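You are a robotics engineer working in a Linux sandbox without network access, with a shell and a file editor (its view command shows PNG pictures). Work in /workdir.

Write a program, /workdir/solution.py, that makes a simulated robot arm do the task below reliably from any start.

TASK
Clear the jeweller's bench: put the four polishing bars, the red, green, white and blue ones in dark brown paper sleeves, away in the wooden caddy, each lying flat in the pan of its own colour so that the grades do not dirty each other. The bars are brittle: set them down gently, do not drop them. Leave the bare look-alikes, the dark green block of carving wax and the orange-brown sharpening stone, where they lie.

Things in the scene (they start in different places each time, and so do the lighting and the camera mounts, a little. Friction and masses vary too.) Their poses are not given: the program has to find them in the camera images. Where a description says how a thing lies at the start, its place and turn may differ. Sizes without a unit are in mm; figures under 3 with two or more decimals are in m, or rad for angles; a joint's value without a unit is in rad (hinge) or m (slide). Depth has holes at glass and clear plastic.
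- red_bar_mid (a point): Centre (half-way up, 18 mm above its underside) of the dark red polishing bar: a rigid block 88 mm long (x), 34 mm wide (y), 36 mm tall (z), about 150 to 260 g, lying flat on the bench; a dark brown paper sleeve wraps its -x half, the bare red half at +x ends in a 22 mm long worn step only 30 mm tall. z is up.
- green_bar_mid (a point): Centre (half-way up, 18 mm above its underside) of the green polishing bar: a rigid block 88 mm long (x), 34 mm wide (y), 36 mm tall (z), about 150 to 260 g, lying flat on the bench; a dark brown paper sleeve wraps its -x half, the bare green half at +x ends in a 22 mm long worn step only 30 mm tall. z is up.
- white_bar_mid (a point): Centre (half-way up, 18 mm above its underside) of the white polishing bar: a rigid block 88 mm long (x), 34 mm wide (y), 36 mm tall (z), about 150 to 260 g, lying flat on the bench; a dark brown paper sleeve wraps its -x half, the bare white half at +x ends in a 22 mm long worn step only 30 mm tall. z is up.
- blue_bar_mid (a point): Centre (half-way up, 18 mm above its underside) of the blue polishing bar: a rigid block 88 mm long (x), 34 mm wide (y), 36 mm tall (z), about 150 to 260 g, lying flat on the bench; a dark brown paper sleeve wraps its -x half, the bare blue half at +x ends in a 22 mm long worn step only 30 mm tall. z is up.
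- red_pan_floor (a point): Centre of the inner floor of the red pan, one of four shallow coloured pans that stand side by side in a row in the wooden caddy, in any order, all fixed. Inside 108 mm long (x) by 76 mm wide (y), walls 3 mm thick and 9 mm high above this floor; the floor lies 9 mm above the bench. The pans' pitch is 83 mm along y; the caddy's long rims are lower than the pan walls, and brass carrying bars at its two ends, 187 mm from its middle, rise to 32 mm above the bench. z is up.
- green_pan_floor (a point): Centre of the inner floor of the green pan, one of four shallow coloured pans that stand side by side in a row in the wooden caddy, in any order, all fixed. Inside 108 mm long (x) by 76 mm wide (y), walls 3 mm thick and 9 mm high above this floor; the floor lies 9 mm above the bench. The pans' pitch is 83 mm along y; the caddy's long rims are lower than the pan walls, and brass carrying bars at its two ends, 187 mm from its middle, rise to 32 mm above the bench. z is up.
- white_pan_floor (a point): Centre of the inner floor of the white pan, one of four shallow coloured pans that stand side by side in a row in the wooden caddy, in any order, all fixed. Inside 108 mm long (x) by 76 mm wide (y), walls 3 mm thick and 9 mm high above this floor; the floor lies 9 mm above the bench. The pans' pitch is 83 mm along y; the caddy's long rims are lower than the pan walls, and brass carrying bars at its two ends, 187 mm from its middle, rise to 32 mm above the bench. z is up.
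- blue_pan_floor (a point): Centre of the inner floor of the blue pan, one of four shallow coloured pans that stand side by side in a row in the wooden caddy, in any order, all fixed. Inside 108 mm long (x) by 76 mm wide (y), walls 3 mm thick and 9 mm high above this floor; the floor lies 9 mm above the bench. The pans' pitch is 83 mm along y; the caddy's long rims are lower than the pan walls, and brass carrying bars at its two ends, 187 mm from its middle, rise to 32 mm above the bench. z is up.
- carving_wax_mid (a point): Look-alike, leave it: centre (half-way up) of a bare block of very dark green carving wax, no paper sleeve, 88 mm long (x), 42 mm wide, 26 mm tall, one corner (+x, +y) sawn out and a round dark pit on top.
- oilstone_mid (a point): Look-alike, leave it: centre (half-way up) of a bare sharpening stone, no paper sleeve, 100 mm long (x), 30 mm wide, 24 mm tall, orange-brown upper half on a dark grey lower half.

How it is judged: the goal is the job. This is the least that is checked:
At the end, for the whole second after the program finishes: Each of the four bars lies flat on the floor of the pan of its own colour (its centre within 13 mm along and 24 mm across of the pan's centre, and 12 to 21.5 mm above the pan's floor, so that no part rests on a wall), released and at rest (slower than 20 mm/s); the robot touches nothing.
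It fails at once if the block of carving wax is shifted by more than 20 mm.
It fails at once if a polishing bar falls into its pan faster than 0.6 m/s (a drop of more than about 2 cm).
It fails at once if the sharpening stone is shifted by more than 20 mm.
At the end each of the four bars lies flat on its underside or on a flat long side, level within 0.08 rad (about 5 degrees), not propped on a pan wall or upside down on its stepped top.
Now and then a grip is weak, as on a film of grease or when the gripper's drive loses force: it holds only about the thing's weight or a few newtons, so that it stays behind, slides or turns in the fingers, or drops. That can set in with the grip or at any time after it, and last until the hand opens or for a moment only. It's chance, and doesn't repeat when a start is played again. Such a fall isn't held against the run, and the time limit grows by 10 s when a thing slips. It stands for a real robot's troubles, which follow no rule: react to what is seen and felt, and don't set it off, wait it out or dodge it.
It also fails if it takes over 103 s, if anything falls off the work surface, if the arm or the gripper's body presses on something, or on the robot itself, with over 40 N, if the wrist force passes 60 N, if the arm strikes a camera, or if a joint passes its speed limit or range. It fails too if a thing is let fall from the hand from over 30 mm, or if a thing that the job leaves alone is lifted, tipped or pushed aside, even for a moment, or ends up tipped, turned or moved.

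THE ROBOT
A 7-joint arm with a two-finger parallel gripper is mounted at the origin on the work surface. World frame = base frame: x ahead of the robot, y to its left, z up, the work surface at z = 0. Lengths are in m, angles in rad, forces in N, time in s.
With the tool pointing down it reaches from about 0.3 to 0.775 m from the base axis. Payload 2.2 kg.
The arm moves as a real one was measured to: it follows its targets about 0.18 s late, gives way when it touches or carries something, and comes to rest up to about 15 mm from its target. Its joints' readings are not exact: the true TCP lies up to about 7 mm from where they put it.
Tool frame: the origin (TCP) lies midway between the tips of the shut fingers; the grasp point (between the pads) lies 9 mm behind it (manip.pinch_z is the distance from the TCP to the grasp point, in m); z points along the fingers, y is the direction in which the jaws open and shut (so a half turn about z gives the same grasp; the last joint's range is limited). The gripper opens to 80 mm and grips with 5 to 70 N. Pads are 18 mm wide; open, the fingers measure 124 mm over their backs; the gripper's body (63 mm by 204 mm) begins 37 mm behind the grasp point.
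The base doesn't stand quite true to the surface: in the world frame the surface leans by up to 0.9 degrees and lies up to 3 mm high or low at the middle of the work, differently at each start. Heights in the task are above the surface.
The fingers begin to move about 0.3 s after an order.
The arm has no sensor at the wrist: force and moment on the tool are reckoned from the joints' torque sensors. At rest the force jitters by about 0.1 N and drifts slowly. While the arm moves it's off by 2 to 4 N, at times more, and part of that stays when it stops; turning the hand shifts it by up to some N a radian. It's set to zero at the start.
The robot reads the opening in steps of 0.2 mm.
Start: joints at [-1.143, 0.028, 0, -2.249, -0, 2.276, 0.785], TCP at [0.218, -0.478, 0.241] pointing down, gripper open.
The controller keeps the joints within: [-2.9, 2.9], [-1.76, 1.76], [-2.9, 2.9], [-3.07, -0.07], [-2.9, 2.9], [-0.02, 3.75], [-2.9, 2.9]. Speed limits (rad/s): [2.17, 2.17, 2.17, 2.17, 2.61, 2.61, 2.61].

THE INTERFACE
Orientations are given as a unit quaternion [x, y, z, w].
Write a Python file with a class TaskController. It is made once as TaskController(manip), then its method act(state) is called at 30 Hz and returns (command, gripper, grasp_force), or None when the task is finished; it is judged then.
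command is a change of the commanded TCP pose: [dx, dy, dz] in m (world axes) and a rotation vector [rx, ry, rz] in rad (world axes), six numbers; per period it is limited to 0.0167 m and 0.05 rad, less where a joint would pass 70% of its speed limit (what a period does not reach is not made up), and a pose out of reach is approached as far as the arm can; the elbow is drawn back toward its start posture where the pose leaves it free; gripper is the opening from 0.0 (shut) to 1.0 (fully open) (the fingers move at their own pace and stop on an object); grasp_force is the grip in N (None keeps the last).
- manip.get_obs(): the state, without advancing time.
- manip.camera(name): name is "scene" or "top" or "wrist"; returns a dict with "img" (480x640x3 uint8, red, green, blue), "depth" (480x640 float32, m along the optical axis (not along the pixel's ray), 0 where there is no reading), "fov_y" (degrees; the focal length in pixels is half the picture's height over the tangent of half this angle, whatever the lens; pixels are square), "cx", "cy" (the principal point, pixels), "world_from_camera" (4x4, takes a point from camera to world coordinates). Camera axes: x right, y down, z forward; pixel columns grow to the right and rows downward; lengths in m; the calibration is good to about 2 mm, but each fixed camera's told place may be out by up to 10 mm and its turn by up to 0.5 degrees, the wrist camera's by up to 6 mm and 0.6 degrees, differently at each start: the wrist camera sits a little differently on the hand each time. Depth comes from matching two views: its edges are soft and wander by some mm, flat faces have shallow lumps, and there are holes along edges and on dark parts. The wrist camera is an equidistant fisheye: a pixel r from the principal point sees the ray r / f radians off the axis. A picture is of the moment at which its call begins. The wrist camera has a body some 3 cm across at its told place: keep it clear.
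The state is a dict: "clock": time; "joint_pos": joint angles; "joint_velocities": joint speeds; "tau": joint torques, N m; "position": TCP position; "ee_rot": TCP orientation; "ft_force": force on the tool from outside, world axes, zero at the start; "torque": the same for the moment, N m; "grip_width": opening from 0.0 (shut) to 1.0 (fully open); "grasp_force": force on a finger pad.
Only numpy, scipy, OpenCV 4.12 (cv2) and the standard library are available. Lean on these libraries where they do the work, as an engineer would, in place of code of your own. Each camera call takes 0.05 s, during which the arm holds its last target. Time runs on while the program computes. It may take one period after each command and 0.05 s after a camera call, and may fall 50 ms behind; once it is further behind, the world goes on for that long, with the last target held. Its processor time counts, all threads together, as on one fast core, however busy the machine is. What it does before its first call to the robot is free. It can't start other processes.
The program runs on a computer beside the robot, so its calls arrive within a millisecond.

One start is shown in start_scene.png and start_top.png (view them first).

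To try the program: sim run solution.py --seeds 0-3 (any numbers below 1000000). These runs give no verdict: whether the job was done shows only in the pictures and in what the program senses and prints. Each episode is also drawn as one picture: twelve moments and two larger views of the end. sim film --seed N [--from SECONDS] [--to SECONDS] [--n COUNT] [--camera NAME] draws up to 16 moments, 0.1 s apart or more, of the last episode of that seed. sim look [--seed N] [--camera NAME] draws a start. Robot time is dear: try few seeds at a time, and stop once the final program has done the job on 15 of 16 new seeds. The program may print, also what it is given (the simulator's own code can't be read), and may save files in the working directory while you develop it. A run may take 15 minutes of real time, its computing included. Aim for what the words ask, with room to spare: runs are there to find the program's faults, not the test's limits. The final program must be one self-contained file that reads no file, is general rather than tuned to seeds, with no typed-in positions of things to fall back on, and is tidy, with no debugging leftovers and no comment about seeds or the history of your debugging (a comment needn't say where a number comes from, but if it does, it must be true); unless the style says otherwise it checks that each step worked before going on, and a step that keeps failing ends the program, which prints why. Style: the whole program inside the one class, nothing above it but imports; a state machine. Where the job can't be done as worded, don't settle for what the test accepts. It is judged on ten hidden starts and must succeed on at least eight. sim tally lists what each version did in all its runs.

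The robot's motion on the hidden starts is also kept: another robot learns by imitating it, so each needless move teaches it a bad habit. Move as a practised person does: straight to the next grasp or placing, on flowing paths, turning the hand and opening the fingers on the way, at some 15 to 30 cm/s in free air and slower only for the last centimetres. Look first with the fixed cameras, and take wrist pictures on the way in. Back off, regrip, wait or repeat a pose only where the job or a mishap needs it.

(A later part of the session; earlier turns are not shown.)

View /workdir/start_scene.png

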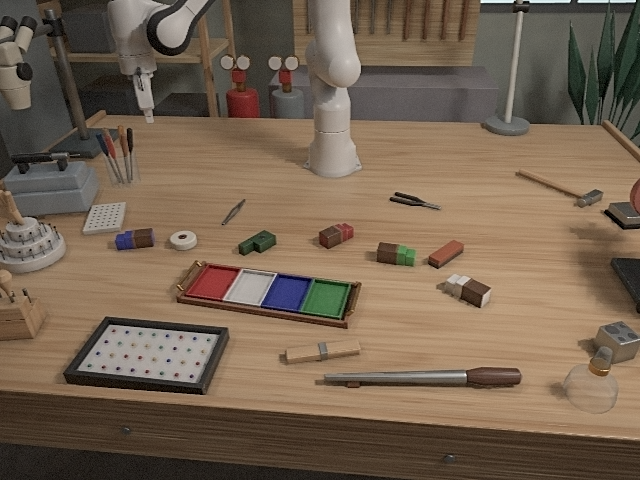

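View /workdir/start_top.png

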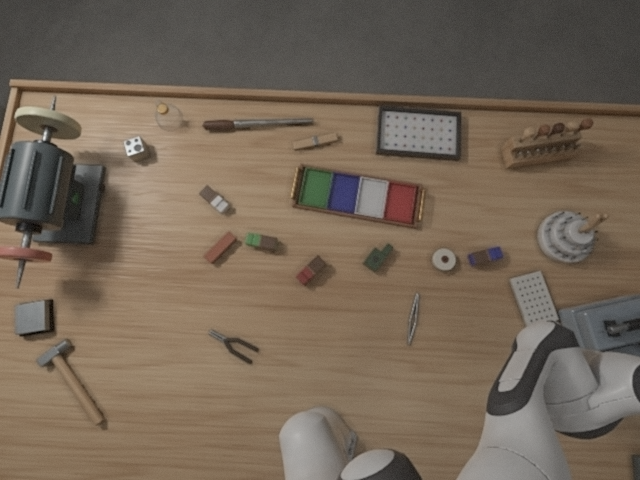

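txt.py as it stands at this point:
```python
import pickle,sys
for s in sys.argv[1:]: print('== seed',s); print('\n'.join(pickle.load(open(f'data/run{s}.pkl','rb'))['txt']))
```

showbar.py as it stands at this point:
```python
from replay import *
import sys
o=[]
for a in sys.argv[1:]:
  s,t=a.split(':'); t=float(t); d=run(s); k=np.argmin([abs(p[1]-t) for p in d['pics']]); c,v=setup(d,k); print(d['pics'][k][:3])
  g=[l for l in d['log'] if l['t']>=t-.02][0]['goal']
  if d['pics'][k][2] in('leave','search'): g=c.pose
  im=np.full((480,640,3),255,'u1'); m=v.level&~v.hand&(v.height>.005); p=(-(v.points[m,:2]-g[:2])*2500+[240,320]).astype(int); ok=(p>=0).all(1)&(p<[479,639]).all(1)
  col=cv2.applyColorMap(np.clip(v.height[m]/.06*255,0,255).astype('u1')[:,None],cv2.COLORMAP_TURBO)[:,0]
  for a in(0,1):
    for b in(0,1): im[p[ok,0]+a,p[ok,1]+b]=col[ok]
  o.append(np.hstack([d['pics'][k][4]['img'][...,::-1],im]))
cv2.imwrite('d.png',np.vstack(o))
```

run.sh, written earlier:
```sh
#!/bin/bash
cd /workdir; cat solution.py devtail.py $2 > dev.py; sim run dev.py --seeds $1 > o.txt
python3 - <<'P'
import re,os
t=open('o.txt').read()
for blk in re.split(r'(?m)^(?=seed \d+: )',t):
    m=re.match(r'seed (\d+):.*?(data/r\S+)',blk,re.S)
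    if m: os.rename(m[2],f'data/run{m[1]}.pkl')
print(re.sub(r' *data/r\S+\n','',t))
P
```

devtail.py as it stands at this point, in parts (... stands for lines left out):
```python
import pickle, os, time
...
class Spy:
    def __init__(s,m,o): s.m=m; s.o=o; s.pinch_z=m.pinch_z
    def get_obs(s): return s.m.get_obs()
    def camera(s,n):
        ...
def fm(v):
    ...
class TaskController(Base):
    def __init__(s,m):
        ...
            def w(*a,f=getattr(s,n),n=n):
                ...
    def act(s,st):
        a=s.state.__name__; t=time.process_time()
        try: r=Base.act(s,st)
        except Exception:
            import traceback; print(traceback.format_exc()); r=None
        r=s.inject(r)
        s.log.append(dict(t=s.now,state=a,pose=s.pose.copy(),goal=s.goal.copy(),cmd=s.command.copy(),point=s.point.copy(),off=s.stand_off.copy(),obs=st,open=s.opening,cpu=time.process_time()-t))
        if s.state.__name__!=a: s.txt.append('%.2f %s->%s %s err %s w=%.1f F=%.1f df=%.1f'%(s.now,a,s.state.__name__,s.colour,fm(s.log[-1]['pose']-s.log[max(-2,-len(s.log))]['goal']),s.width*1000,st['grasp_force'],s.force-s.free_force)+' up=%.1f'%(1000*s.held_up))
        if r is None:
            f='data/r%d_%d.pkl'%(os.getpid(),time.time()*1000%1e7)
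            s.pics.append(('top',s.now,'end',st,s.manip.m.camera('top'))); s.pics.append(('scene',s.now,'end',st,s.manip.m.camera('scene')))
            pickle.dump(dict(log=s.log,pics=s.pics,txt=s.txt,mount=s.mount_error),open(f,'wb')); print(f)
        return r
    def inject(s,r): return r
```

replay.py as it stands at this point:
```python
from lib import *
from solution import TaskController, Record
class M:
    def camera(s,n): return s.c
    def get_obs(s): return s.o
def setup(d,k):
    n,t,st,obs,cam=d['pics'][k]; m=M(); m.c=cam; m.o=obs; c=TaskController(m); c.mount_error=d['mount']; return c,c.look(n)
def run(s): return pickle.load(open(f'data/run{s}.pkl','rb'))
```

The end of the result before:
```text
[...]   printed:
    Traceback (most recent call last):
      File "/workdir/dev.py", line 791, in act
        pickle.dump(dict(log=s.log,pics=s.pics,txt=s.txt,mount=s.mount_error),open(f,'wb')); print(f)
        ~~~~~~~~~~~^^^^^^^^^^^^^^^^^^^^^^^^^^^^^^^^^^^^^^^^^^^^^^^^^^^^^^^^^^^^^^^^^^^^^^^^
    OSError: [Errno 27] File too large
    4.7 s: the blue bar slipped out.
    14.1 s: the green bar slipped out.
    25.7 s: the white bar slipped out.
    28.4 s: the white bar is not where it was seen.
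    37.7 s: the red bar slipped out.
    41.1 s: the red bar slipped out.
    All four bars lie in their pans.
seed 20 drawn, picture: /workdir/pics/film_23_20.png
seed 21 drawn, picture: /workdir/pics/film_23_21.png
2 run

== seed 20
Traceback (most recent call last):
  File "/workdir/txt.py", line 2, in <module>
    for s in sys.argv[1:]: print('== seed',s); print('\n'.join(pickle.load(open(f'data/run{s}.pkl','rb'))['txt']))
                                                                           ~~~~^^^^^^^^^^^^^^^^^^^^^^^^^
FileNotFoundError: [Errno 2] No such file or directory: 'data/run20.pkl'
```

```bash
cd /workdir; rm -f data/r[0-9]*_*.pkl; python3 - <<'E'
s=open('devtail.py').read()
s=s.replace("            pickle.dump(dict(","""            for p in s.pics: p[4]['img']=cv2.imencode('.jpg',p[4]['img'],[cv2.IMWRITE_JPEG_QUALITY,95])[1]; p[4]['depth']=np.round(np.minimum(p[4]['depth'],3)*20000).astype('u2')
            pickle.dump(dict(""")
open('devtail.py','w').write(s)
s=open('replay.py').read()
s=s[:s.index('def run')]+'''def run(s):
    d=pickle.load(open(f'data/run{s}.pkl','rb'))
    for p in d['pics']:
        if p[4]['img'].ndim<3: p[4]['img']=cv2.imdecode(p[4]['img'],1); p[4]['depth']=p[4]['depth'].astype('f4')/20000
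    return d
'''
open('replay.py','w').write(s)
E
sim film --seed 21 --from 25 --to 45 --n 16 --camera wrist
```

View /workdir/pics/film_23_21.png

```text
picture: /workdir/pics/part_0_21.png
```

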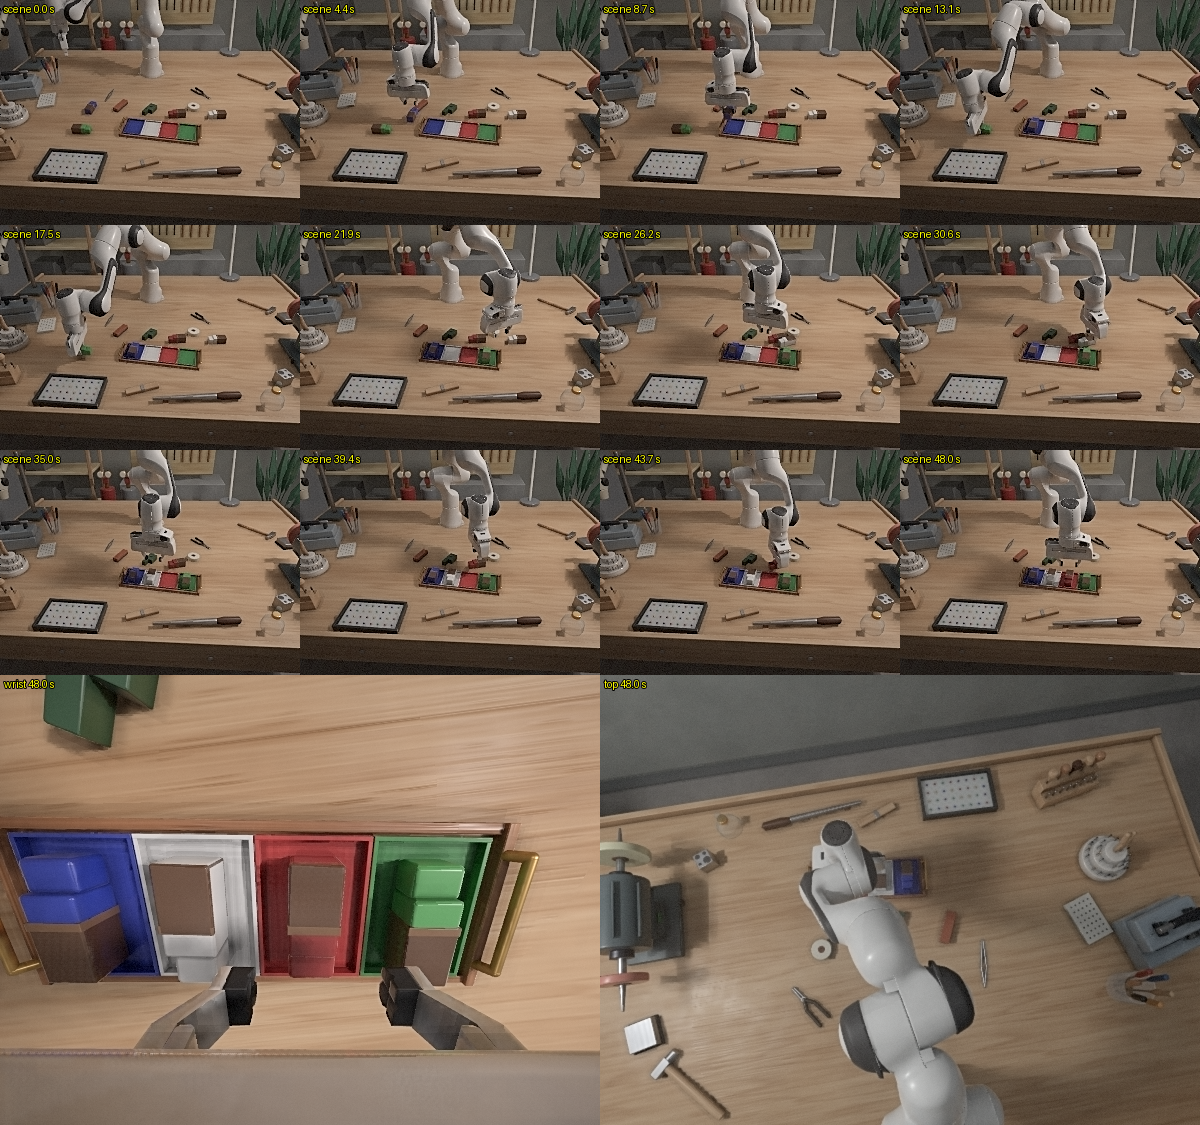

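View /workdir/pics/part_0_21.png

```bash
cd /workdir; ./run.sh 22-25 inj_drop.py; python3 txt.py 22 23 24 25| grep -v "measure_pan\|measure_held c" | grep -A14 -E "INJECT|seed" | cut -c1-150 | grep -E "seed|INJ|search|measure_bar|choose|lies"
```

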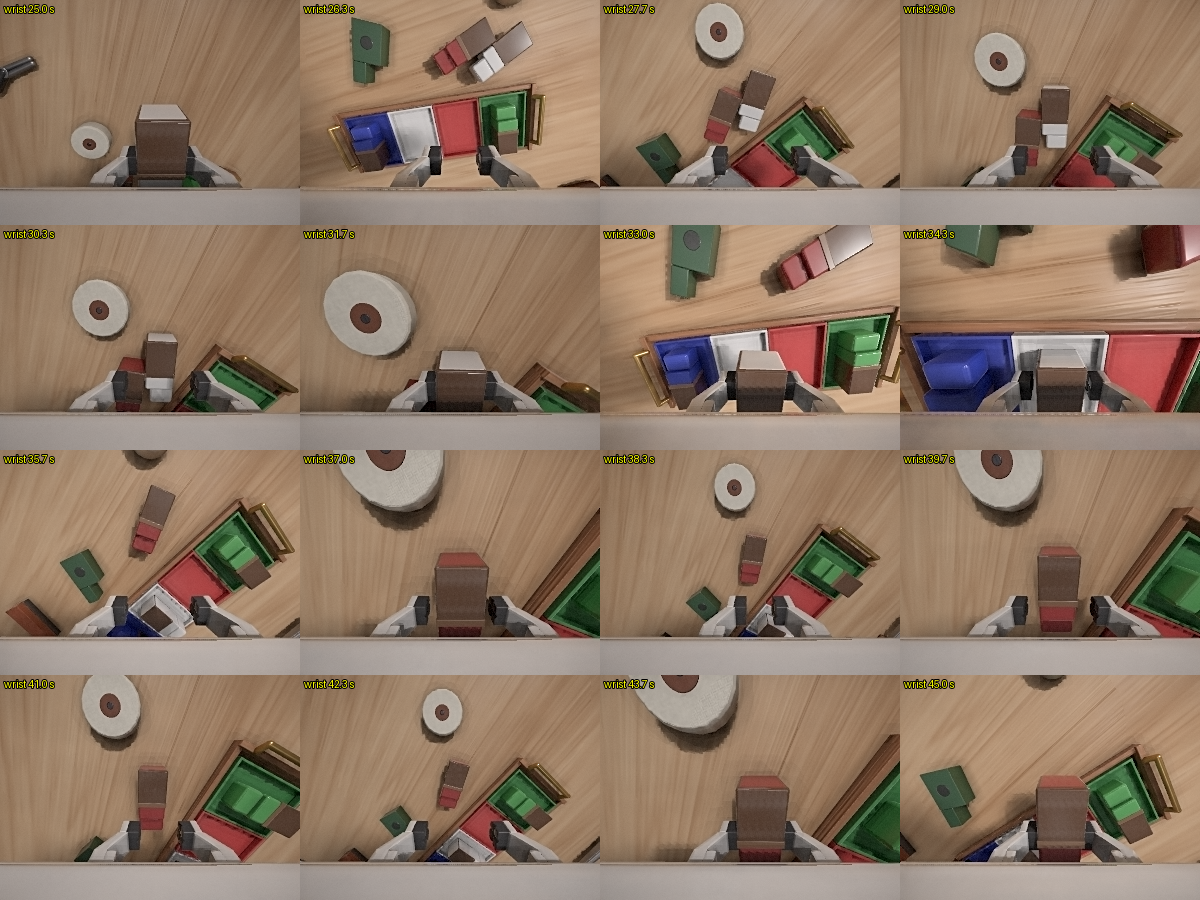

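```text
seed 22: ran (48.65 s, 0.17 s of it while the program computed)
  peaks (forces smoothed over 0.04 s; joint_speed as a share of its limit): {'wrist_N': 5.42, 'joint_speed': 0.5}
  printed:
    4.6 s: the blue bar slipped out.
    16.2 s: the green bar slipped out.
    26.2 s: the white bar slipped out.
    39.4 s: the red bar slipped out.
    All four bars lie in their pans.
seed 23: ran (45.26 s, 0.21 s of it while the program computed)
  peaks (forces smoothed over 0.04 s; joint_speed as a share of its limit): {'wrist_N': 5.9, 'joint_speed': 0.5}
  printed:
    4.0 s: the blue bar slipped out.
    15.6 s: the white bar slipped out.
    24.8 s: the red bar slipped out.
    35.9 s: the green bar slipped out.
    All four bars lie in their pans.
seed 24: ran (24.72 s, 0.13 s of it while the program computed)
  peaks (forces smoothed over 0.04 s; joint_speed as a share of its limit): {'wrist_N': 17.63, 'joint_speed': 0.52}
  printed:
    10.4 s: the white bar slipped out.
    22.2 s: the blue bar slipped out.
    Stopping: the blue bar lies upside down.
seed 25: ran (45.43 s, 0.13 s of it while the program computed)
  peaks (forces smoothed over 0.04 s; joint_speed as a share of its limit): {'wrist_N': 4.31, 'joint_speed': 0.43}
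  printed:
    4.0 s: the red bar slipped out.
    12.5 s: the white bar slipped out.
    15.8 s: the white bar slipped out.
    25.6 s: the green bar slipped out.
    36.1 s: the blue bar slipped out.
    All four bars lie in their pans.
seed 22 drawn, picture: /workdir/pics/film_27_22.png
seed 23 drawn, picture: /workdir/pics/film_27_23.png
seed 24 drawn, picture: /workdir/pics/film_27_24.png
seed 25 drawn, picture: /workdir/pics/film_27_25.png
4 run

== seed 22
   1.53 measure_bar centre=[531.3 -388.1 21.9] axis=[547.4 -836.7 14.6] up=[2.1 18.9 999.8] step=1 height=0.036 upside_down=False (7 ms)
   1.53 choose_grasp [-1.4 23.0 56.4] (0 ms)
   1.95 measure_bar centre=[533.7 -386.9 22.3] axis=[568.2 -822.8 13.5] up=[5.8 20.4 999.8] step=1 height=0.036 upside_down=False (4 ms)
   1.95 choose_grasp [-1.4 23.0 56.6] (4 ms)
3.85 INJECT
4.58 carry->search blue err [-50.3 -75.3 73.7 -1.1 -2.7 -323.3] w=25.2 F=0.0 df=0.2 up=1.3
   5.45 measure_bar centre=[598.2 -262.1 20.6] axis=[206.9 978.2 -16.5] up=[-6.5 18.3 999.8] step=0 height=0.034 upside_down=False (4 ms)
   5.45 lies_in_pan False (4 ms)
5.45 search->reach blue err [6.6 -3.8 -1.0 -4.1 -1.3 -2.3] w=47.3 F=0.0 df=1.7 up=3.1
   5.70 measure_bar centre=[598.0 -262.7 20.7] axis=[197.0 980.3 -15.9] up=[-2.7 16.8 999.9] step=0 height=0.034 upside_down=False (0 ms)
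   5.70 choose_grasp [0.0 9.0 56.2] (4 ms)
   6.85 measure_bar centre=[596.9 -260.4 20.2] axis=[186.5 982.3 -16.1] up=[-2.0 16.8 999.9] step=0 height=0.034 upside_down=False (3 ms)
   6.85 choose_grasp [8.0 16.0 56.2] (4 ms)
   11.85 measure_bar centre=[688.3 -141.0 28.7] axis=[999.4 30.8 12.7] up=[-13.5 27.8 999.5] step=0 height=0.034 upside_down=False (8 ms)
15.45 INJECT
16.22 carry->search green err [-7.3 -0.4 68.7 -1.1 -2.9 -68.0] w=21.8 F=0.0 df=0.2 up=4.1
   16.95 measure_bar centre=[662.8 29.8 33.2] axis=[-884.3 459.3 83.9] up=[91.5 -5.5 995.8] step=1 height=0.036 upside_down=False (4 ms)
   16.95 lies_in_pan False (4 ms)
16.95 search->reach green err [3.6 -1.5 4.6 -2.7 -3.6 -2.2] w=39.3 F=0.0 df=0.9 up=6.9
   17.20 measure_bar centre=[662.8 29.3 33.4] axis=[-889.2 450.1 82.3] up=[89.4 -5.5 996.0] step=1 height=0.036 upside_down=False (4 ms)
   17.20 choose_grasp [1.4 23.0 57.3] (0 ms)
   17.45 measure_bar centre=[662.8 30.1 33.4] axis=[-882.0 464.0 82.5] up=[90.6 -5.0 995.9] step=1 height=0.036 upside_down=False (4 ms)
   17.45 choose_grasp [1.4 23.0 57.3] (0 ms)
25.52 INJECT
26.23 carry->search white err [-165.3 461.9 71.7 -8.9 13.4 -1499.1] w=26.7 F=0.0 df=-0.1 up=1.3
   27.17 measure_bar centre=[494.4 496.9 18.3] axis=[-99.4 -994.9 14.6] up=[-17.9 16.5 999.7] step=-1 height=0.036 upside_down=False (4 ms)
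   27.17 lies_in_pan False (4 ms)
27.17 search->reach white err [-4.5 3.6 2.1 -2.3 0.3 6.0] w=47.8 F=0.0 df=-1.4 up=3.1
   27.65 measure_bar centre=[493.8 497.4 18.3] axis=[-105.4 -994.4 11.8] up=[-17.1 13.7 999.8] step=-1 height=0.036 upside_down=False (4 ms)
   27.65 choose_grasp [-1.4 23.0 56.7] (4 ms)
   28.10 measure_bar centre=[493.3 499.3 19.1] axis=[-117.8 -992.9 13.1] up=[-15.9 15.0 999.8] step=-1 height=0.036 upside_down=False (8 ms)
   28.10 choose_grasp [-1.4 23.0 56.6] (4 ms)
   33.93 measure_bar centre=[684.2 -55.6 29.2] axis=[-999.0 -40.8 -18.8] up=[-19.6 20.2 999.6] step=1 height=0.036 upside_down=False (4 ms)
38.70 INJECT
39.43 carry->search red err [-56.4 142.8 72.6 -2.7 -0.2 475.9] w=25.2 F=0.0 df=0.2 up=2.5
   40.37 measure_bar centre=[574.2 -10.6 18.7] axis=[319.5 -947.0 34.2] up=[-1.8 35.5 999.4] step=-1 height=0.036 upside_down=False (4 ms)
   40.37 lies_in_pan False (4 ms)
40.37 search->reach red err [6.8 4.3 1.3 -0.4 -8.7 1.4] w=47.8 F=0.0 df=1.7 up=2.9
   40.65 measure_bar centre=[574.0 -11.2 18.8] axis=[341.3 -939.4 32.9] up=[-3.5 33.7 999.4] step=-1 height=0.036 upside_down=False (4 ms)
   40.65 choose_grasp [1.4 23.0 48.7] (4 ms)
   41.87 measure_bar centre=[573.1 -8.5 20.0] axis=[-332.5 942.6 -29.9] up=[-6.2 29.6 999.5] step=1 height=0.036 upside_down=False (4 ms)
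   41.87 choose_grasp [-6.6 23.0 50.4] (4 ms)
   46.87 measure_bar centre=[691.8 -223.3 30.1] axis=[999.5 28.6 11.5] up=[-12.3 26.4 999.6] step=-1 height=0.036 upside_down=False (8 ms)
== seed 23
   1.52 measure_bar centre=[509.9 -340.0 26.7] axis=[65.4 997.6 -24.8] up=[-4.7 25.2 999.7] step=1 height=0.036 upside_down=False (4 ms)
   1.52 choose_grasp [1.4 23.0 56.2] (4 ms)
   1.93 measure_bar centre=[510.8 -338.8 27.4] axis=[33.6 999.2 -21.9] up=[-6.2 22.1 999.7] step=1 height=0.036 upside_down=False (8 ms)
   1.93 choose_grasp [1.4 23.0 56.2] (0 ms)
3.28 INJECT
4.00 carry->search blue err [-82.8 -225.2 66.7 2.2 -9.5 -1296.5] w=26.7 F=0.0 df=-0.3 up=7.0
   4.83 measure_bar centre=[501.2 -343.3 27.8] axis=[-94.5 -995.1 28.9] up=[1.8 28.9 999.6] step=-1 height=0.036 upside_down=False (8 ms)
   4.83 lies_in_pan False (8 ms)
4.83 search->reach blue err [-1.5 -4.1 1.7 -5.4 -9.0 -7.8] w=46.8 F=0.0 df=-0.8 up=3.4
   5.08 measure_bar centre=[500.9 -343.5 27.8] axis=[-97.4 -994.8 28.8] up=[-1.7 29.1 999.6] step=-1 height=0.036 upside_down=False (4 ms)
   5.08 choose_grasp [1.4 23.0 56.2] (0 ms)
   5.70 measure_bar centre=[500.8 -342.6 27.6] axis=[-82.2 -996.3 25.0] up=[-3.5 25.4 999.7] step=-1 height=0.036 upside_down=False (3 ms)
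   5.70 choose_grasp [1.4 23.0 56.2] (4 ms)
   10.80 measure_bar centre=[640.5 -93.6 35.3] axis=[-984.0 177.4 -17.5] up=[-13.0 26.6 999.6] step=1 height=0.036 upside_down=False (4 ms)
14.87 INJECT
15.63 carry->search white err [-5.0 -5.1 62.5 5.6 -3.8 -35.5] w=21.8 F=0.0 df=0.2 up=1.4
   16.33 measure_bar centre=[648.0 90.4 39.2] axis=[-975.6 204.0 80.9] up=[84.9 10.9 996.3] step=1 height=0.036 upside_down=False (4 ms)
   16.33 lies_in_pan False (4 ms)
16.33 search->reach white err [3.6 0.8 -2.1 -1.3 -5.8 0.8] w=35.9 F=0.0 df=-0.1 up=6.1
   16.58 measure_bar centre=[648.1 89.5 39.3] axis=[978.2 -190.6 -81.8] up=[85.3 10.1 996.3] step=-1 height=0.036 upside_down=False (4 ms)
   16.58 choose_grasp [1.4 23.0 56.9] (4 ms)
   17.13 measure_bar centre=[647.8 90.0 38.5] axis=[976.0 -201.6 -82.8] up=[86.4 9.2 996.2] step=-1 height=0.036 upside_down=False (8 ms)
   17.13 choose_grasp [1.4 23.0 56.9] (4 ms)
24.10 INJECT
24.82 carry->search red err [-211.2 125.1 70.3 -0.9 -1.9 974.2] w=26.7 F=0.0 df=-0.0 up=3.3
   25.75 measure_bar centre=[399.9 258.5 20.4] axis=[-450.7 -892.7 -2.0] up=[-16.2 5.9 999.9] step=1 height=0.036 upside_down=False (4 ms)
   25.75 lies_in_pan False (4 ms)
25.75 search->reach red err [2.4 5.2 1.8 3.9 -3.9 3.2] w=47.8 F=0.0 df=0.6 up=3.0
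   26.00 measure_bar centre=[399.6 258.5 20.5] axis=[-431.6 -902.1 -1.6] up=[-17.9 6.8 999.8] step=1 height=0.036 upside_down=False (8 ms)
   26.00 choose_grasp [1.4 23.0 56.7] (0 ms)
   26.72 measure_bar centre=[398.2 261.9 21.3] axis=[-439.6 -898.2 -2.9] up=[-24.3 8.7 999.7] step=1 height=0.036 upside_down=False (4 ms)
   26.72 choose_grasp [1.4 23.0 56.9] (0 ms)
   31.65 measure_bar centre=[662.0 74.8 34.5] axis=[-993.2 114.0 -22.9] up=[-20.1 25.5 999.5] step=1 height=0.036 upside_down=False (4 ms)
35.12 INJECT
35.85 carry->search green err [-28.8 107.9 68.5 -3.1 -8.1 595.0] w=25.2 F=0.0 df=-0.3 up=0.9
   36.68 measure_bar centre=[539.3 178.8 20.6] axis=[-92.6 -995.0 36.9] up=[-4.3 37.4 999.3] step=0 height=0.034 upside_down=False (8 ms)
   36.68 lies_in_pan False (8 ms)
36.68 search->reach green err [2.6 2.0 -0.8 6.2 -3.2 1.9] w=46.8 F=0.0 df=-0.5 up=3.2
   37.37 measure_bar centre=[539.1 180.8 20.8] axis=[58.5 997.7 -35.4] up=[-8.5 35.9 999.3] step=0 height=0.034 upside_down=False (4 ms)
   37.37 choose_grasp [0.0 23.0 56.4] (0 ms)
   38.28 measure_bar centre=[538.4 184.6 21.8] axis=[65.5 997.3 -33.5] up=[-20.9 34.9 999.2] step=0 height=0.034 upside_down=False (4 ms)
   38.28 choose_grasp [0.0 23.0 56.8] (4 ms)
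   43.45 measure_bar centre=[652.2 -9.2 33.5] axis=[-990.3 131.9 -44.4] up=[-41.9 21.1 998.9] step=0 height=0.034 upside_down=False (8 ms)
== seed 24
   1.45 measure_bar centre=[436.1 -376.9 17.0] axis=[-926.2 -376.4 -19.9] up=[-20.7 -2.0 999.8] step=1 height=0.036 upside_down=False (4 ms)
   1.45 choose_grasp [1.4 23.0 56.2] (4 ms)
   1.93 measure_bar centre=[438.1 -376.2 17.2] axis=[921.0 389.1 21.3] up=[-23.0 -0.3 999.7] step=-1 height=0.036 upside_down=False (8 ms)
   1.93 choose_grasp [1.4 23.0 56.3] (4 ms)
4.75 INJECT
   6.65 measure_bar centre=[598.8 -96.3 31.3] axis=[999.4 13.3 31.3] up=[-31.2 -2.5 999.5] step=-1 height=0.036 upside_down=False (4 ms)
   6.65 lies_in_pan True (4 ms)
   7.77 measure_bar centre=[478.4 207.4 23.8] axis=[-191.4 -981.3 -22.9] up=[-23.0 -18.9 999.6] step=1 height=0.036 upside_down=False (4 ms)
   7.77 choose_grasp [1.4 23.0 56.7] (4 ms)
   8.15 measure_bar centre=[478.8 209.0 24.3] axis=[174.9 984.3 25.5] up=[-23.3 -21.8 999.5] step=-1 height=0.036 upside_down=False (4 ms)
   8.15 choose_grasp [1.4 23.0 56.7] (4 ms)
9.67 INJECT
10.38 carry->search white err [-95.5 61.8 72.9 -3.1 15.0 -1371.3] w=26.7 F=0.0 df=-0.4 up=1.3
   11.08 measure_bar centre=[490.2 215.6 24.2] axis=[-289.0 -957.1 -20.1] up=[-28.3 -12.4 999.5] step=1 height=0.036 upside_down=False (4 ms)
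   11.08 lies_in_pan False (4 ms)
11.08 search->reach white err [7.6 -1.0 -3.9 1.4 -0.6 -24.0] w=36.4 F=0.0 df=0.3 up=3.4
   11.37 measure_bar centre=[490.1 216.3 24.5] axis=[285.5 958.1 20.4] up=[-23.3 -14.4 999.6] step=-1 height=0.036 upside_down=False (8 ms)
   11.37 choose_grasp [1.4 23.0 56.7] (4 ms)
   11.92 measure_bar centre=[490.1 217.7 24.6] axis=[-292.5 -955.9 -25.7] up=[-25.9 -18.9 999.5] step=1 height=0.036 upside_down=False (8 ms)
   11.92 choose_grasp [1.4 23.0 56.7] (4 ms)
   17.93 measure_bar centre=[597.0 133.0 34.1] axis=[-999.7 -14.3 -18.8] up=[-18.8 0.9 999.8] step=-1 height=0.036 upside_down=False (8 ms)
21.47 INJECT
22.23 carry->search blue err [-0.5 3.1 51.4 7.9 -3.5 -31.5] w=21.8 F=0.0 df=0.5 up=2.6
   22.97 measure_bar centre=[564.0 27.5 36.6] axis=[-982.3 -24.3 185.6] up=[185.2 14.9 982.6] step=0 height=0.036 upside_down=True (4 ms)
   22.97 lies_in_pan False (4 ms)
22.97 search->reach blue err [1.1 0.5 2.4 -0.1 -0.1 -7.0] w=39.3 F=0.0 df=0.1 up=6.4
   23.22 measure_bar centre=[564.5 26.8 36.6] axis=[982.9 -12.7 -183.4] up=[183.6 11.3 982.9] step=0 height=0.036 upside_down=True (4 ms)
== seed 25
   1.66 measure_bar centre=[488.6 -234.0 23.6] axis=[623.1 -781.7 24.3] up=[-9.4 23.6 999.7] step=-1 height=0.036 upside_down=False (4 ms)
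   1.66 choose_grasp [1.4 23.0 56.3] (4 ms)
   2.04 measure_bar centre=[490.0 -233.0 23.5] axis=[629.8 -776.4 25.2] up=[-12.9 22.0 999.7] step=-1 height=0.036 upside_down=False (8 ms)
   2.04 choose_grasp [1.4 23.0 56.1] (0 ms)
3.29 INJECT
4.01 carry->search red err [-120.1 12.4 73.3 -16.0 -9.8 -752.8] w=26.7 F=0.0 df=0.0 up=6.4
   4.78 measure_bar centre=[492.3 -235.3 23.1] axis=[-646.4 762.7 -23.7] up=[-3.8 27.9 999.6] step=1 height=0.036 upside_down=False (4 ms)
   4.78 lies_in_pan False (4 ms)
4.78 search->reach red err [6.5 -2.7 -0.6 -3.1 -4.0 -5.6] w=42.9 F=0.0 df=0.0 up=3.6
   5.03 measure_bar centre=[492.5 -235.3 23.3] axis=[643.4 -765.2 23.2] up=[-2.8 28.0 999.6] step=-1 height=0.036 upside_down=False (4 ms)
   5.03 choose_grasp [1.4 23.0 56.6] (0 ms)
   5.28 measure_bar centre=[492.2 -235.1 23.3] axis=[658.2 -752.5 24.7] up=[-4.2 29.1 999.6] step=-1 height=0.036 upside_down=False (4 ms)
   5.28 choose_grasp [1.4 23.0 56.6] (4 ms)
15.11 INJECT
15.82 carry->search white err [-118.3 -381.2 75.5 3.1 -10.2 -121.5] w=26.7 F=0.0 df=0.6 up=6.6
   16.66 measure_bar centre=[510.2 -397.1 24.6] axis=[990.5 -136.3 -15.8] up=[19.0 22.4 999.6] step=1 height=0.036 upside_down=False (4 ms)
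   16.66 lies_in_pan False (4 ms)
16.66 search->reach white err [-1.1 1.0 -2.4 -2.0 -4.0 -9.6] w=46.8 F=0.0 df=0.4 up=3.0
   16.91 measure_bar centre=[509.9 -397.5 24.6] axis=[989.2 -145.4 -16.4] up=[20.0 22.8 999.5] step=1 height=0.036 upside_down=False (4 ms)
   16.91 choose_grasp [-1.4 23.0 56.9] (4 ms)
   17.16 measure_bar centre=[509.9 -396.3 24.5] axis=[988.3 -151.7 -15.7] up=[19.1 21.0 999.6] step=1 height=0.036 upside_down=False (4 ms)
   17.16 choose_grasp [-1.4 23.0 56.8] (0 ms)
24.91 INJECT
25.62 carry->search green err [-153.6 97.8 77.3 -0.5 0.5 329.1] w=26.7 F=0.0 df=0.2 up=5.7
   26.49 measure_bar centre=[439.4 61.6 21.7] axis=[-899.6 -436.5 9.3] up=[5.4 10.2 999.9] step=-1 height=0.036 upside_down=False (4 ms)
   26.49 lies_in_pan False (4 ms)
26.49 search->reach green err [8.0 0.3 0.0 1.4 -6.2 5.8] w=47.3 F=0.0 df=0.5 up=3.7
   26.74 measure_bar centre=[439.2 61.7 21.9] axis=[-904.4 -426.6 9.6] up=[6.3 9.1 999.9] step=-1 height=0.036 upside_down=False (4 ms)
   26.74 choose_grasp [-1.4 23.0 56.2] (0 ms)
   27.29 measure_bar centre=[437.7 64.6 22.4] axis=[-901.6 -432.3 14.3] up=[11.7 8.7 999.9] step=-1 height=0.036 upside_down=False (4 ms)
   27.29 choose_grasp [-1.4 23.0 56.1] (4 ms)
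35.42 INJECT
36.14 carry->search blue err [-144.7 541.7 79.2 -0.0 -11.0 -247.0] w=26.7 F=0.0 df=-0.5 up=7.3
   37.08 measure_bar centre=[485.4 404.9 21.3] axis=[886.1 -463.5 3.0] up=[-6.2 -5.4 1000.0] step=1 height=0.036 upside_down=False (8 ms)
   37.08 lies_in_pan False (8 ms)
37.08 search->reach blue err [-4.4 3.8 0.8 1.0 -7.4 12.0] w=47.8 F=0.0 df=-1.2 up=2.0
   37.33 measure_bar centre=[485.5 404.7 21.4] axis=[-877.5 479.5 -2.8] up=[-6.9 -6.9 1000.0] step=-1 height=0.036 upside_down=False (8 ms)
   37.33 choose_grasp [-1.4 23.0 56.3] (4 ms)
   37.77 measure_bar centre=[484.0 405.2 21.3] axis=[889.7 -456.5 1.8] up=[-4.9 -5.6 1000.0] step=1 height=0.036 upside_down=False (4 ms)
   37.77 choose_grasp [-1.4 23.0 56.3] (4 ms)
```

```bash
cd /workdir; python3 showbar.py 24:22.97 22:5.7 22:6.85; cp d.png m0.png; python3 plot.py 24 15 23.5; sim film --seed 24 --from 21.6 --to 23.1 --n 16 --camera wrist
```

View /workdir/m0.png

View /workdir/d.png

```text
('wrist', 22.9667, 'search')
('wrist', 5.7, 'reach')
('wrist', 6.85, 'reach')
picture: /workdir/pics/part_1_24.png
```

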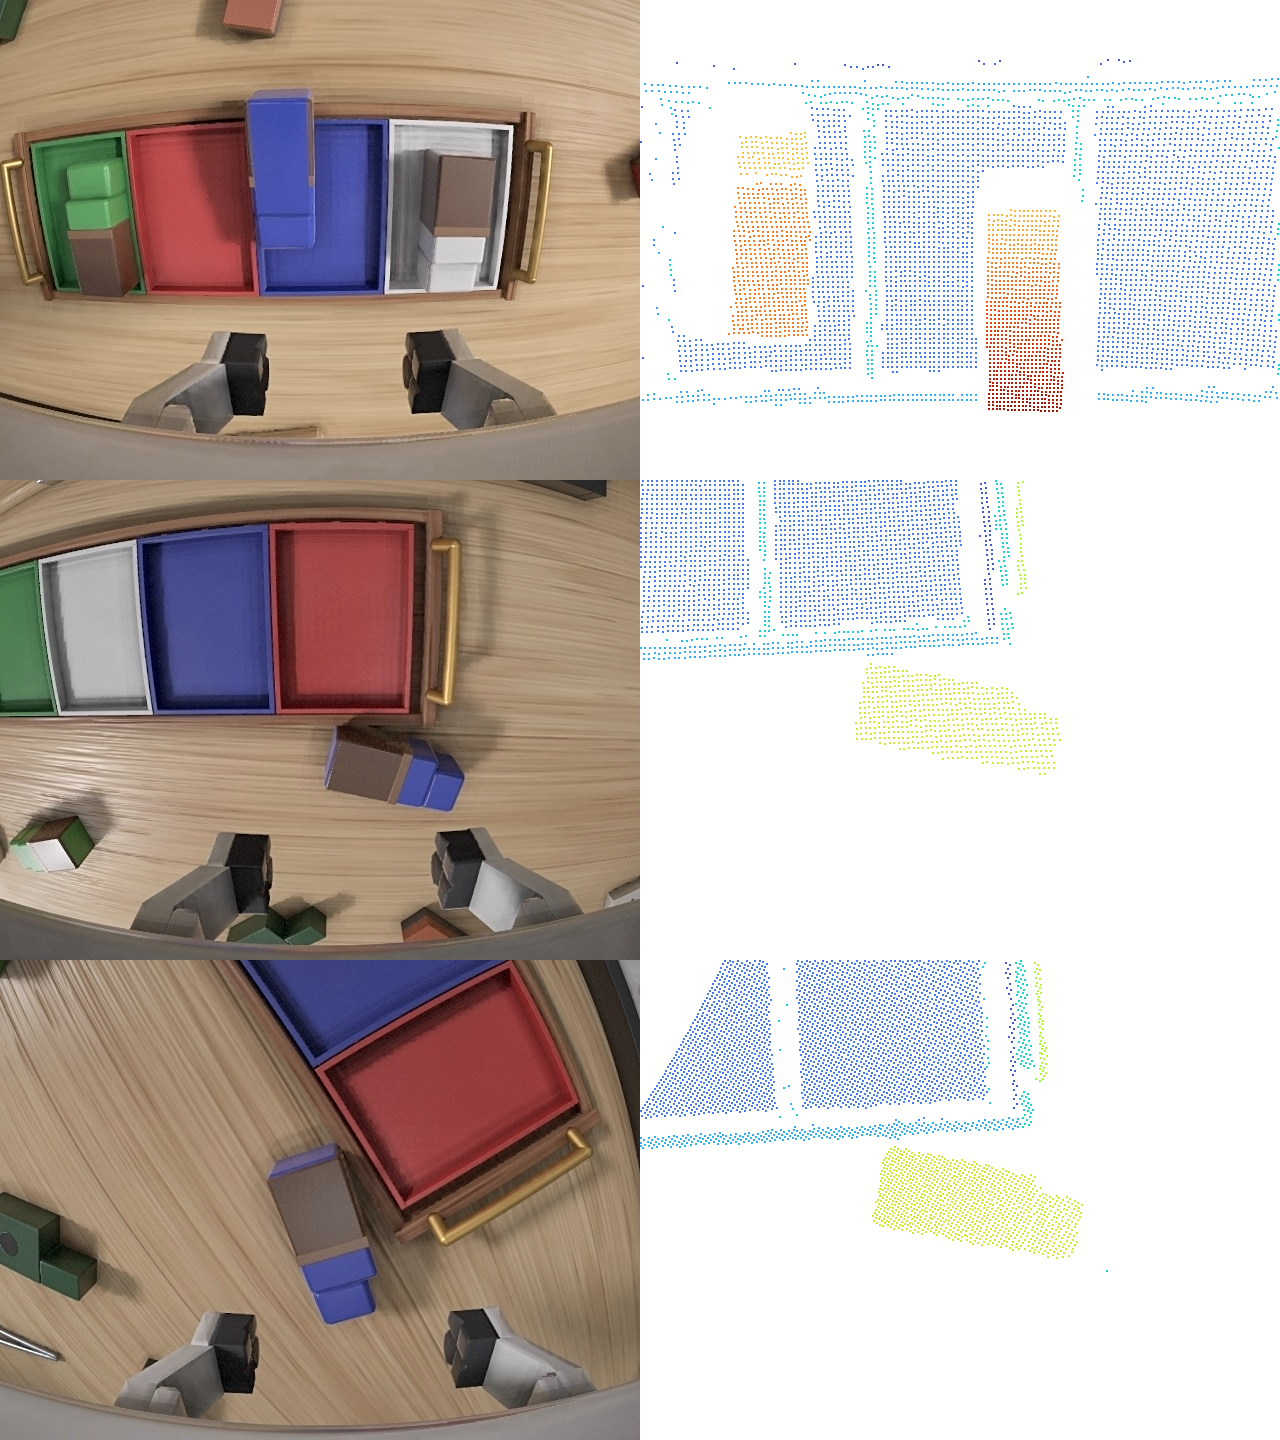

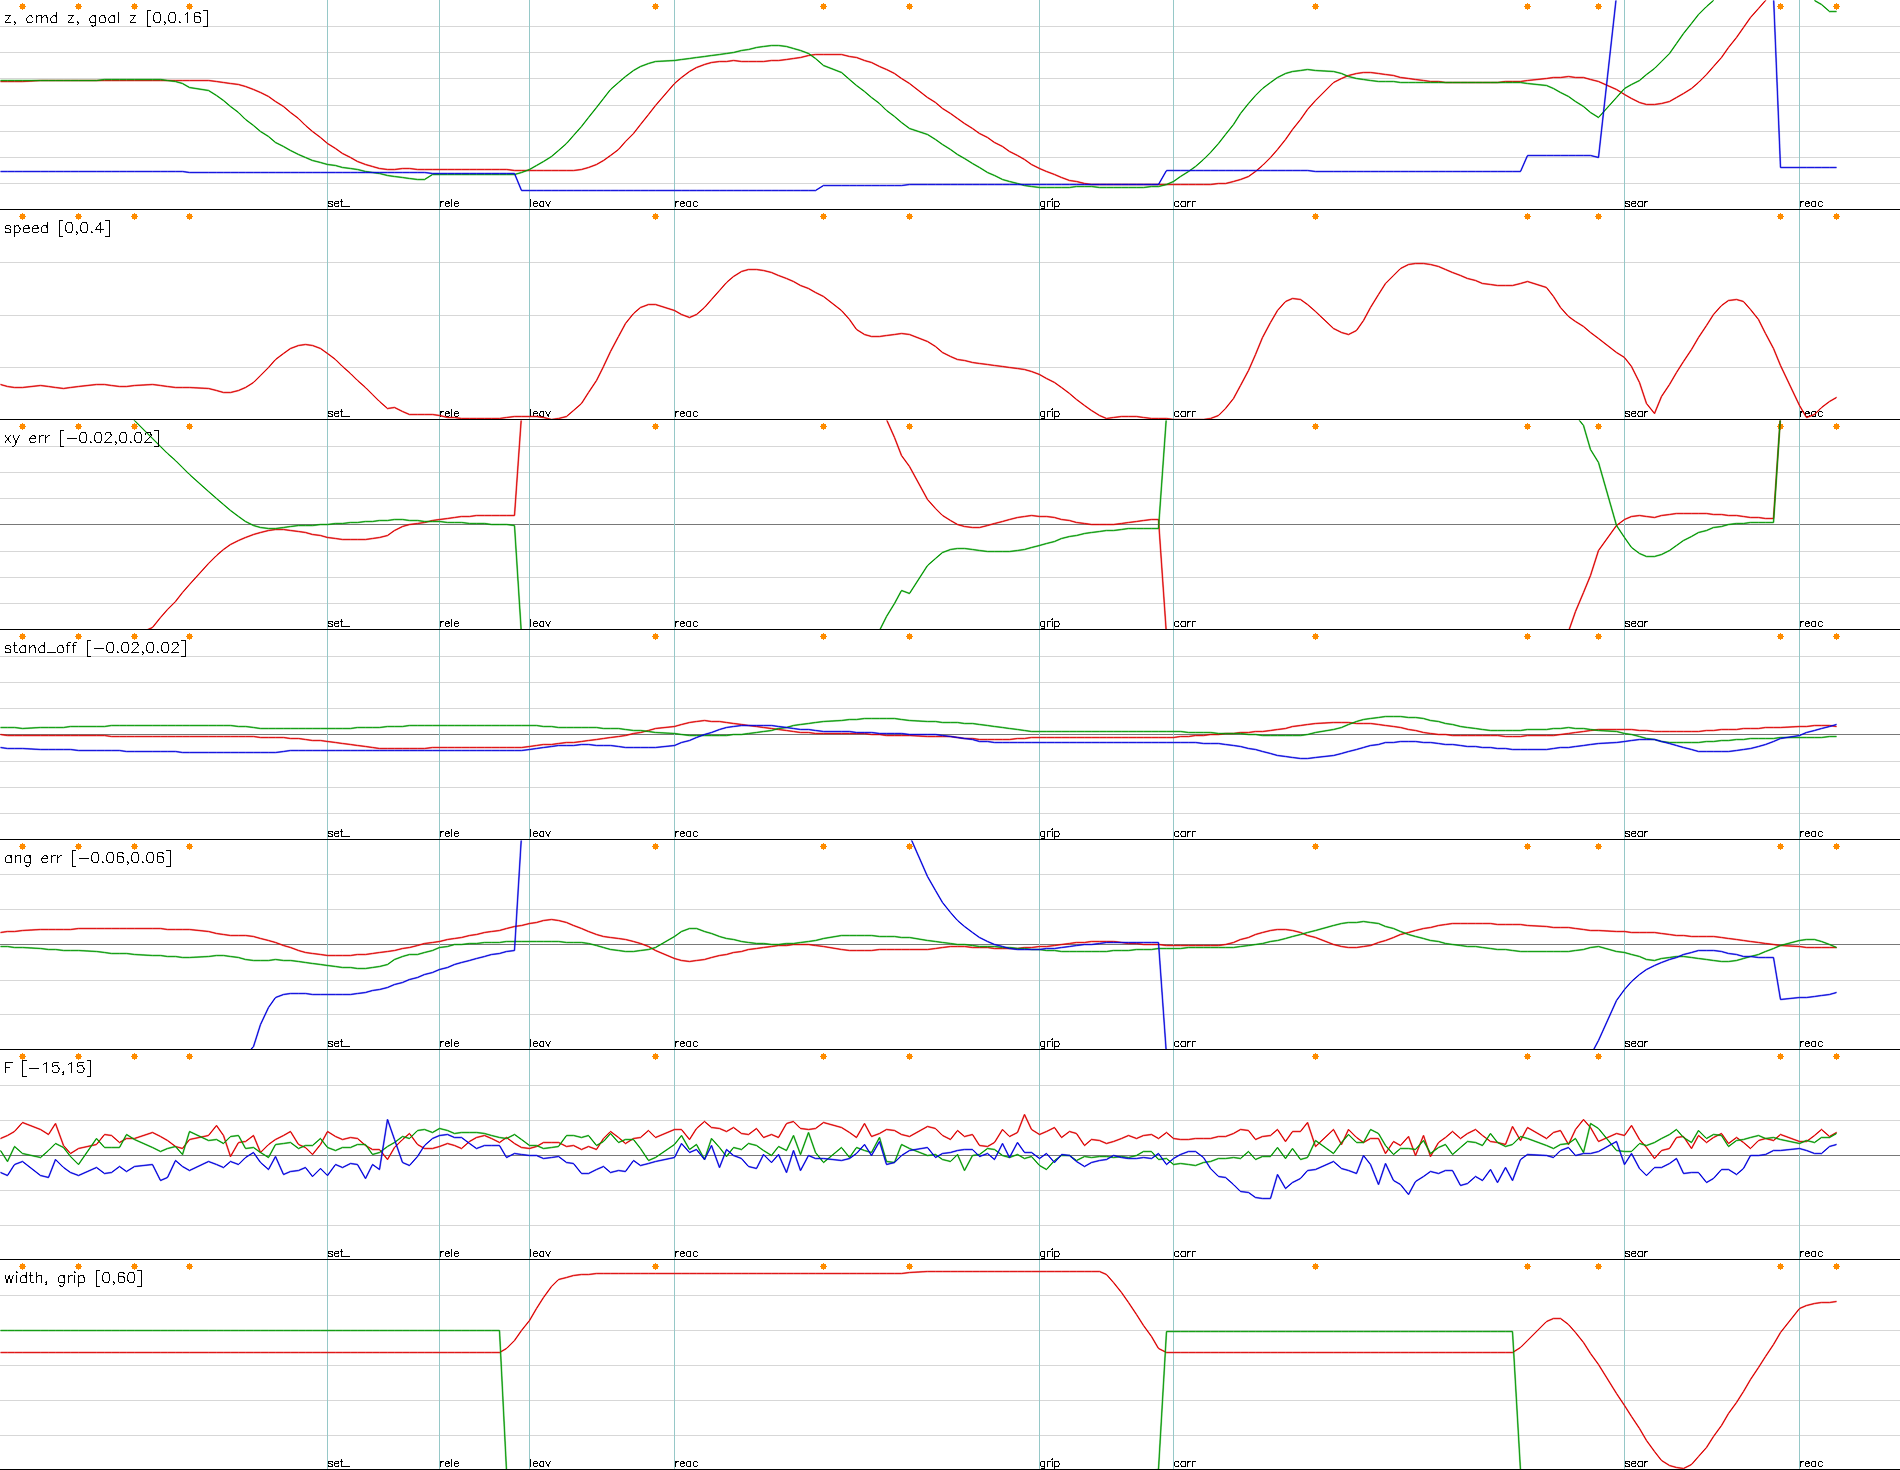

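```bash
cd /workdir; python3 txt.py 24 | sed -n 5,60p | cut -c1-160;  python3 txt.py 25 | awk '{t=$1+0} t>11 && t<14.5' | cut -c1-160; python3 - <<'E'
from replay import *
d=run(25); print([(round(l['t'],2),round(l['obs']['grasp_force'],1),round(l['obs']['grip_width']*80,1),round(l['pose'][2]*1000)) for l in d['log'] if 11.3<l['t']<12.7])
d=run(24); print([(round(l['t'],2),np.round(l['obs']['ft_force']).tolist(),l['state']) for l in d['log'] if np.linalg.norm(l['obs']['ft_force'])>9])
E
```

```text
   1.93 measure_bar centre=[438.1 -376.2 17.2] axis=[921.0 389.1 21.3] up=[-23.0 -0.3 999.7] step=-1 height=0.036 upside_down=False (8 ms)
   1.93 choose_grasp [1.4 23.0 56.3] (4 ms)
2.48 reach->grip green err [-1.2 0.8 15.4 3.5 -3.4 -33.1] w=56.3 F=0.0 df=-0.2 up=-0.1
3.08 grip->carry green err [0.0 0.3 0.3 -2.2 7.0 -12.3] w=33.5 F=40.0 df=-1.2 up=0.3
   3.75 measure_held centre=[-2.6 0.0 -5.0] pitch=-0.020 step=-1 height=0.036 (12 ms)
   4.63 measure_pan [592.8 -116.7] (8 ms)
   4.63 measure_held centre=[-2.6 0.0 -4.9] pitch=-0.020 step=-1 height=0.036 (4 ms)
4.75 INJECT
   5.02 measure_pan [592.8 -116.7] (8 ms)
   5.02 measure_held centre=[-2.6 0.0 -4.9] pitch=-0.019 step=-1 height=0.036 (4 ms)
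5.30 carry->set_down green err [1.0 -0.0 28.5 -7.2 -2.4 10.6] w=41.7 F=0.0 df=0.0 up=-0.1
   5.37 measure_pan [592.8 -115.7] (12 ms)
   5.37 measure_held centre=[-3.0 0.0 17.2] pitch=-0.036 step=-1 height=0.036 (19 ms)
5.37 set_down->release green err [0.5 -1.1 22.2 -7.3 -2.0 8.3] w=36.4 F=42.5 df=17.2 up=0.5
6.12 release->leave white err [2.8 -6.4 3.6 -14.3 -9.6 -2.2] w=38.1 F=1.3 df=2.0 up=3.6
   6.65 measure_bar centre=[598.8 -96.3 31.3] axis=[999.4 13.3 31.3] up=[-31.2 -2.5 999.5] step=-1 height=0.036 upside_down=False (4 ms)
   6.65 lies_in_pan True (4 ms)
6.65 leave->reach white err [122.0 -323.5 63.2 -6.7 0.5 -1372.8] w=56.0 F=0.0 df=-0.4 up=-1.6
   7.77 measure_bar centre=[478.4 207.4 23.8] axis=[-191.4 -981.3 -22.9] up=[-23.0 -18.9 999.6] step=1 height=0.036 upside_down=False (4 ms)
   7.77 choose_grasp [1.4 23.0 56.7] (4 ms)
   8.15 measure_bar centre=[478.8 209.0 24.3] axis=[174.9 984.3 25.5] up=[-23.3 -21.8 999.5] step=-1 height=0.036 upside_down=False (4 ms)
   8.15 choose_grasp [1.4 23.0 56.7] (4 ms)
8.70 reach->grip white err [0.0 -2.9 14.8 6.7 -2.5 -19.8] w=56.7 F=0.0 df=0.0 up=-0.9
9.30 grip->carry white err [0.1 -0.2 -1.3 0.5 6.7 -7.3] w=33.7 F=39.8 df=1.7 up=-1.3
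9.67 INJECT
   9.93 measure_held centre=[-2.3 0.0 -6.6] pitch=-0.024 step=-1 height=0.036 (8 ms)
10.38 carry->search white err [-95.5 61.8 72.9 -3.1 15.0 -1371.3] w=26.7 F=0.0 df=-0.4 up=1.3
   11.08 measure_bar centre=[490.2 215.6 24.2] axis=[-289.0 -957.1 -20.1] up=[-28.3 -12.4 999.5] step=1 height=0.036 upside_down=False (4 ms)
   11.08 lies_in_pan False (4 ms)
11.08 search->reach white err [7.6 -1.0 -3.9 1.4 -0.6 -24.0] w=36.4 F=0.0 df=0.3 up=3.4
   11.37 measure_bar centre=[490.1 216.3 24.5] axis=[285.5 958.1 20.4] up=[-23.3 -14.4 999.6] step=-1 height=0.036 upside_down=False (8 ms)
   11.37 choose_grasp [1.4 23.0 56.7] (4 ms)
   11.92 measure_bar centre=[490.1 217.7 24.6] axis=[-292.5 -955.9 -25.7] up=[-25.9 -18.9 999.5] step=1 height=0.036 upside_down=False (8 ms)
   11.92 choose_grasp [1.4 23.0 56.7] (4 ms)
12.83 reach->grip white err [-1.6 -0.6 16.3 -3.3 -2.5 5.5] w=56.7 F=0.0 df=-0.7 up=-0.5
13.43 grip->carry white err [0.2 -0.2 0.1 -2.9 -1.5 2.9] w=33.7 F=39.8 df=0.6 up=0.1
   14.07 measure_held centre=[-1.7 0.0 -5.3] pitch=-0.019 step=-1 height=0.036 (8 ms)
   14.85 measure_pan None (12 ms)
   14.85 measure_held centre=[-1.6 0.0 -5.3] pitch=-0.020 step=-1 height=0.036 (14 ms)
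   15.10 measure_pan None (12 ms)
   15.10 measure_held centre=[-1.6 0.0 -5.3] pitch=-0.020 step=-1 height=0.036 (8 ms)
   15.35 measure_pan None (12 ms)
   15.35 measure_held centre=[-1.6 0.0 -5.2] pitch=-0.020 step=-1 height=0.036 (8 ms)
   15.60 measure_pan [596.1 133.6] (8 ms)
   15.60 measure_held centre=[-1.6 0.0 -5.3] pitch=-0.020 step=-1 height=0.036 (4 ms)
   15.85 measure_pan [596.1 133.6] (11 ms)
   15.85 measure_held centre=[-1.6 0.0 -5.3] pitch=-0.019 step=-1 height=0.036 (4 ms)
16.43 carry->set_down white err [-2.1 0.0 26.4 -5.6 -11.1 -28.4] w=33.7 F=39.8 df=0.0 up=-0.4
16.93 set_down->release white err [0.8 0.7 2.0 1.5 -3.0 -15.6] w=33.7 F=39.8 df=2.8 up=2.7
17.33 release->leave blue err [1.9 -0.4 2.7 11.3 1.9 -2.7] w=39.8 F=0.0 df=2.6 up=2.7
   17.93 measure_bar centre=[597.0 133.0 34.1] axis=[-999.7 -14.3 -18.8] up=[-18.8 0.9 999.8] step=-1 height=0.036 upside_down=False (8 ms)
   17.93 lies_in_pan True (8 ms)
17.93 leave->reach blue err [188.9 -165.4 65.4 -3.0 -1.2 861.4] w=56.0 F=0.0 df=1.1 up=1.3
   18.68 measure_bar centre=[409.7 295.3 23.7] axis=[-630.7 776.0 -5.7] up=[-20.2 -9.0 999.8] step=-1 height=0.036 upside_down=False (4 ms)
   18.68 choose_grasp [1.4 23.0 56.8] (0 ms)
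   19.07 measure_bar centre=[408.7 298.4 24.7] axis=[-640.3 768.1 -2.0] up=[-19.8 -13.9 999.7] step=-1 height=0.036 upside_down=False (4 ms)
11.39 reach->grip white err [-0.3 1.2 16.7 1.7 1.2 -2.4] w=56.7 F=0.0 df=-0.8 up=-0.4
11.99 grip->carry white err [0.8 0.5 0.0 2.1 0.6 5.2] w=33.7 F=39.7 df=-2.5 up=0.0
12.49 carry->search white err [-122.5 -388.0 27.4 2.7 3.9 -96.3] w=27.4 F=0.0 df=0.3 up=-2.7
   13.22 measure_bar centre=[510.8 -394.7 24.5] axis=[-990.4 136.9 16.8] up=[20.1 22.9 999.5] step=-1 height=0.036 upside_down=False (4 ms)
   13.22 lies_in_pan False (4 ms)
13.22 search->reach white err [1.1 6.1 -7.0 -4.5 -0.1 -8.2] w=39.3 F=0.0 df=2.4 up=0.2
   13.47 measure_bar centre=[509.9 -395.0 24.5] axis=[-988.0 153.7 15.4] up=[18.8 21.1 999.6] step=-1 height=0.036 upside_down=False (4 ms)
   13.47 choose_grasp [-1.4 23.0 56.8] (2 ms)
   13.72 measure_bar centre=[510.0 -394.6 24.4] axis=[-987.6 156.4 16.6] up=[19.8 19.1 999.6] step=-1 height=0.036 upside_down=False (4 ms)
   13.72 choose_grasp [-1.4 23.0 56.8] (0 ms)
[(11.32, 0.0, 56.7, 43), (11.36, 0.0, 56.7, 39), (11.39, 0.0, 56.7, 36), (11.43, 0.0, 56.7, 33), (11.46, 0.0, 56.7, 30), (11.49, 0.0, 56.7, 28), (11.53, 0.0, 56.7, 25), (11.56, 0.0, 56.7, 23), (11.59, 0.0, 56.7, 22), (11.62, 0.0, 56.7, 20), (11.66, 0.0, 56.7, 19), (11.69, 0.0, 56.7, 19), (11.72, 0.0, 55.5, 19), (11.76, 0.0, 53.3, 19), (11.79, 0.0, 50.7, 19), (11.82, 0.0, 47.5, 19), (11.86, 0.0, 44.4, 19), (11.89, 0.0, 41.0, 19), (11.93, 0.0, 37.8, 19), (11.96, 0.0, 34.4, 19), (11.99, 39.7, 33.7, 20), (12.03, 39.7, 33.7, 20), (12.06, 39.7, 33.7, 20), (12.09, 39.7, 33.7, 20), (12.12, 39.7, 33.7, 20), (12.16, 40.2, 33.5, 20), (12.19, 15.1, 33.7, 20), (12.22, 11.3, 33.7, 20), (12.26, 10.5, 33.7, 21), (12.29, 10.4, 33.7, 22), (12.32, 10.3, 33.7, 24), (12.36, 10.3, 33.7, 27), (12.39, 10.3, 33.7, 30), (12.43, 10.3, 33.7, 35), (12.46, 10.2, 33.5, 41), (12.49, 0.0, 27.4, 48), (12.53, 0.0, 20.9, 56), (12.56, 0.0, 14.1, 63), (12.59, 0.0, 7.8, 71), (12.62, 0.0, 3.9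, 79), (12.66, 0.0, 1.9, 87), (12.69, 0.0, 1.0, 93)]
[(5.37, [-19.0, 5.0, 67.0], 'set_down'), (6.25, [-4.0, -10.0, 10.0], 'leave')]
```

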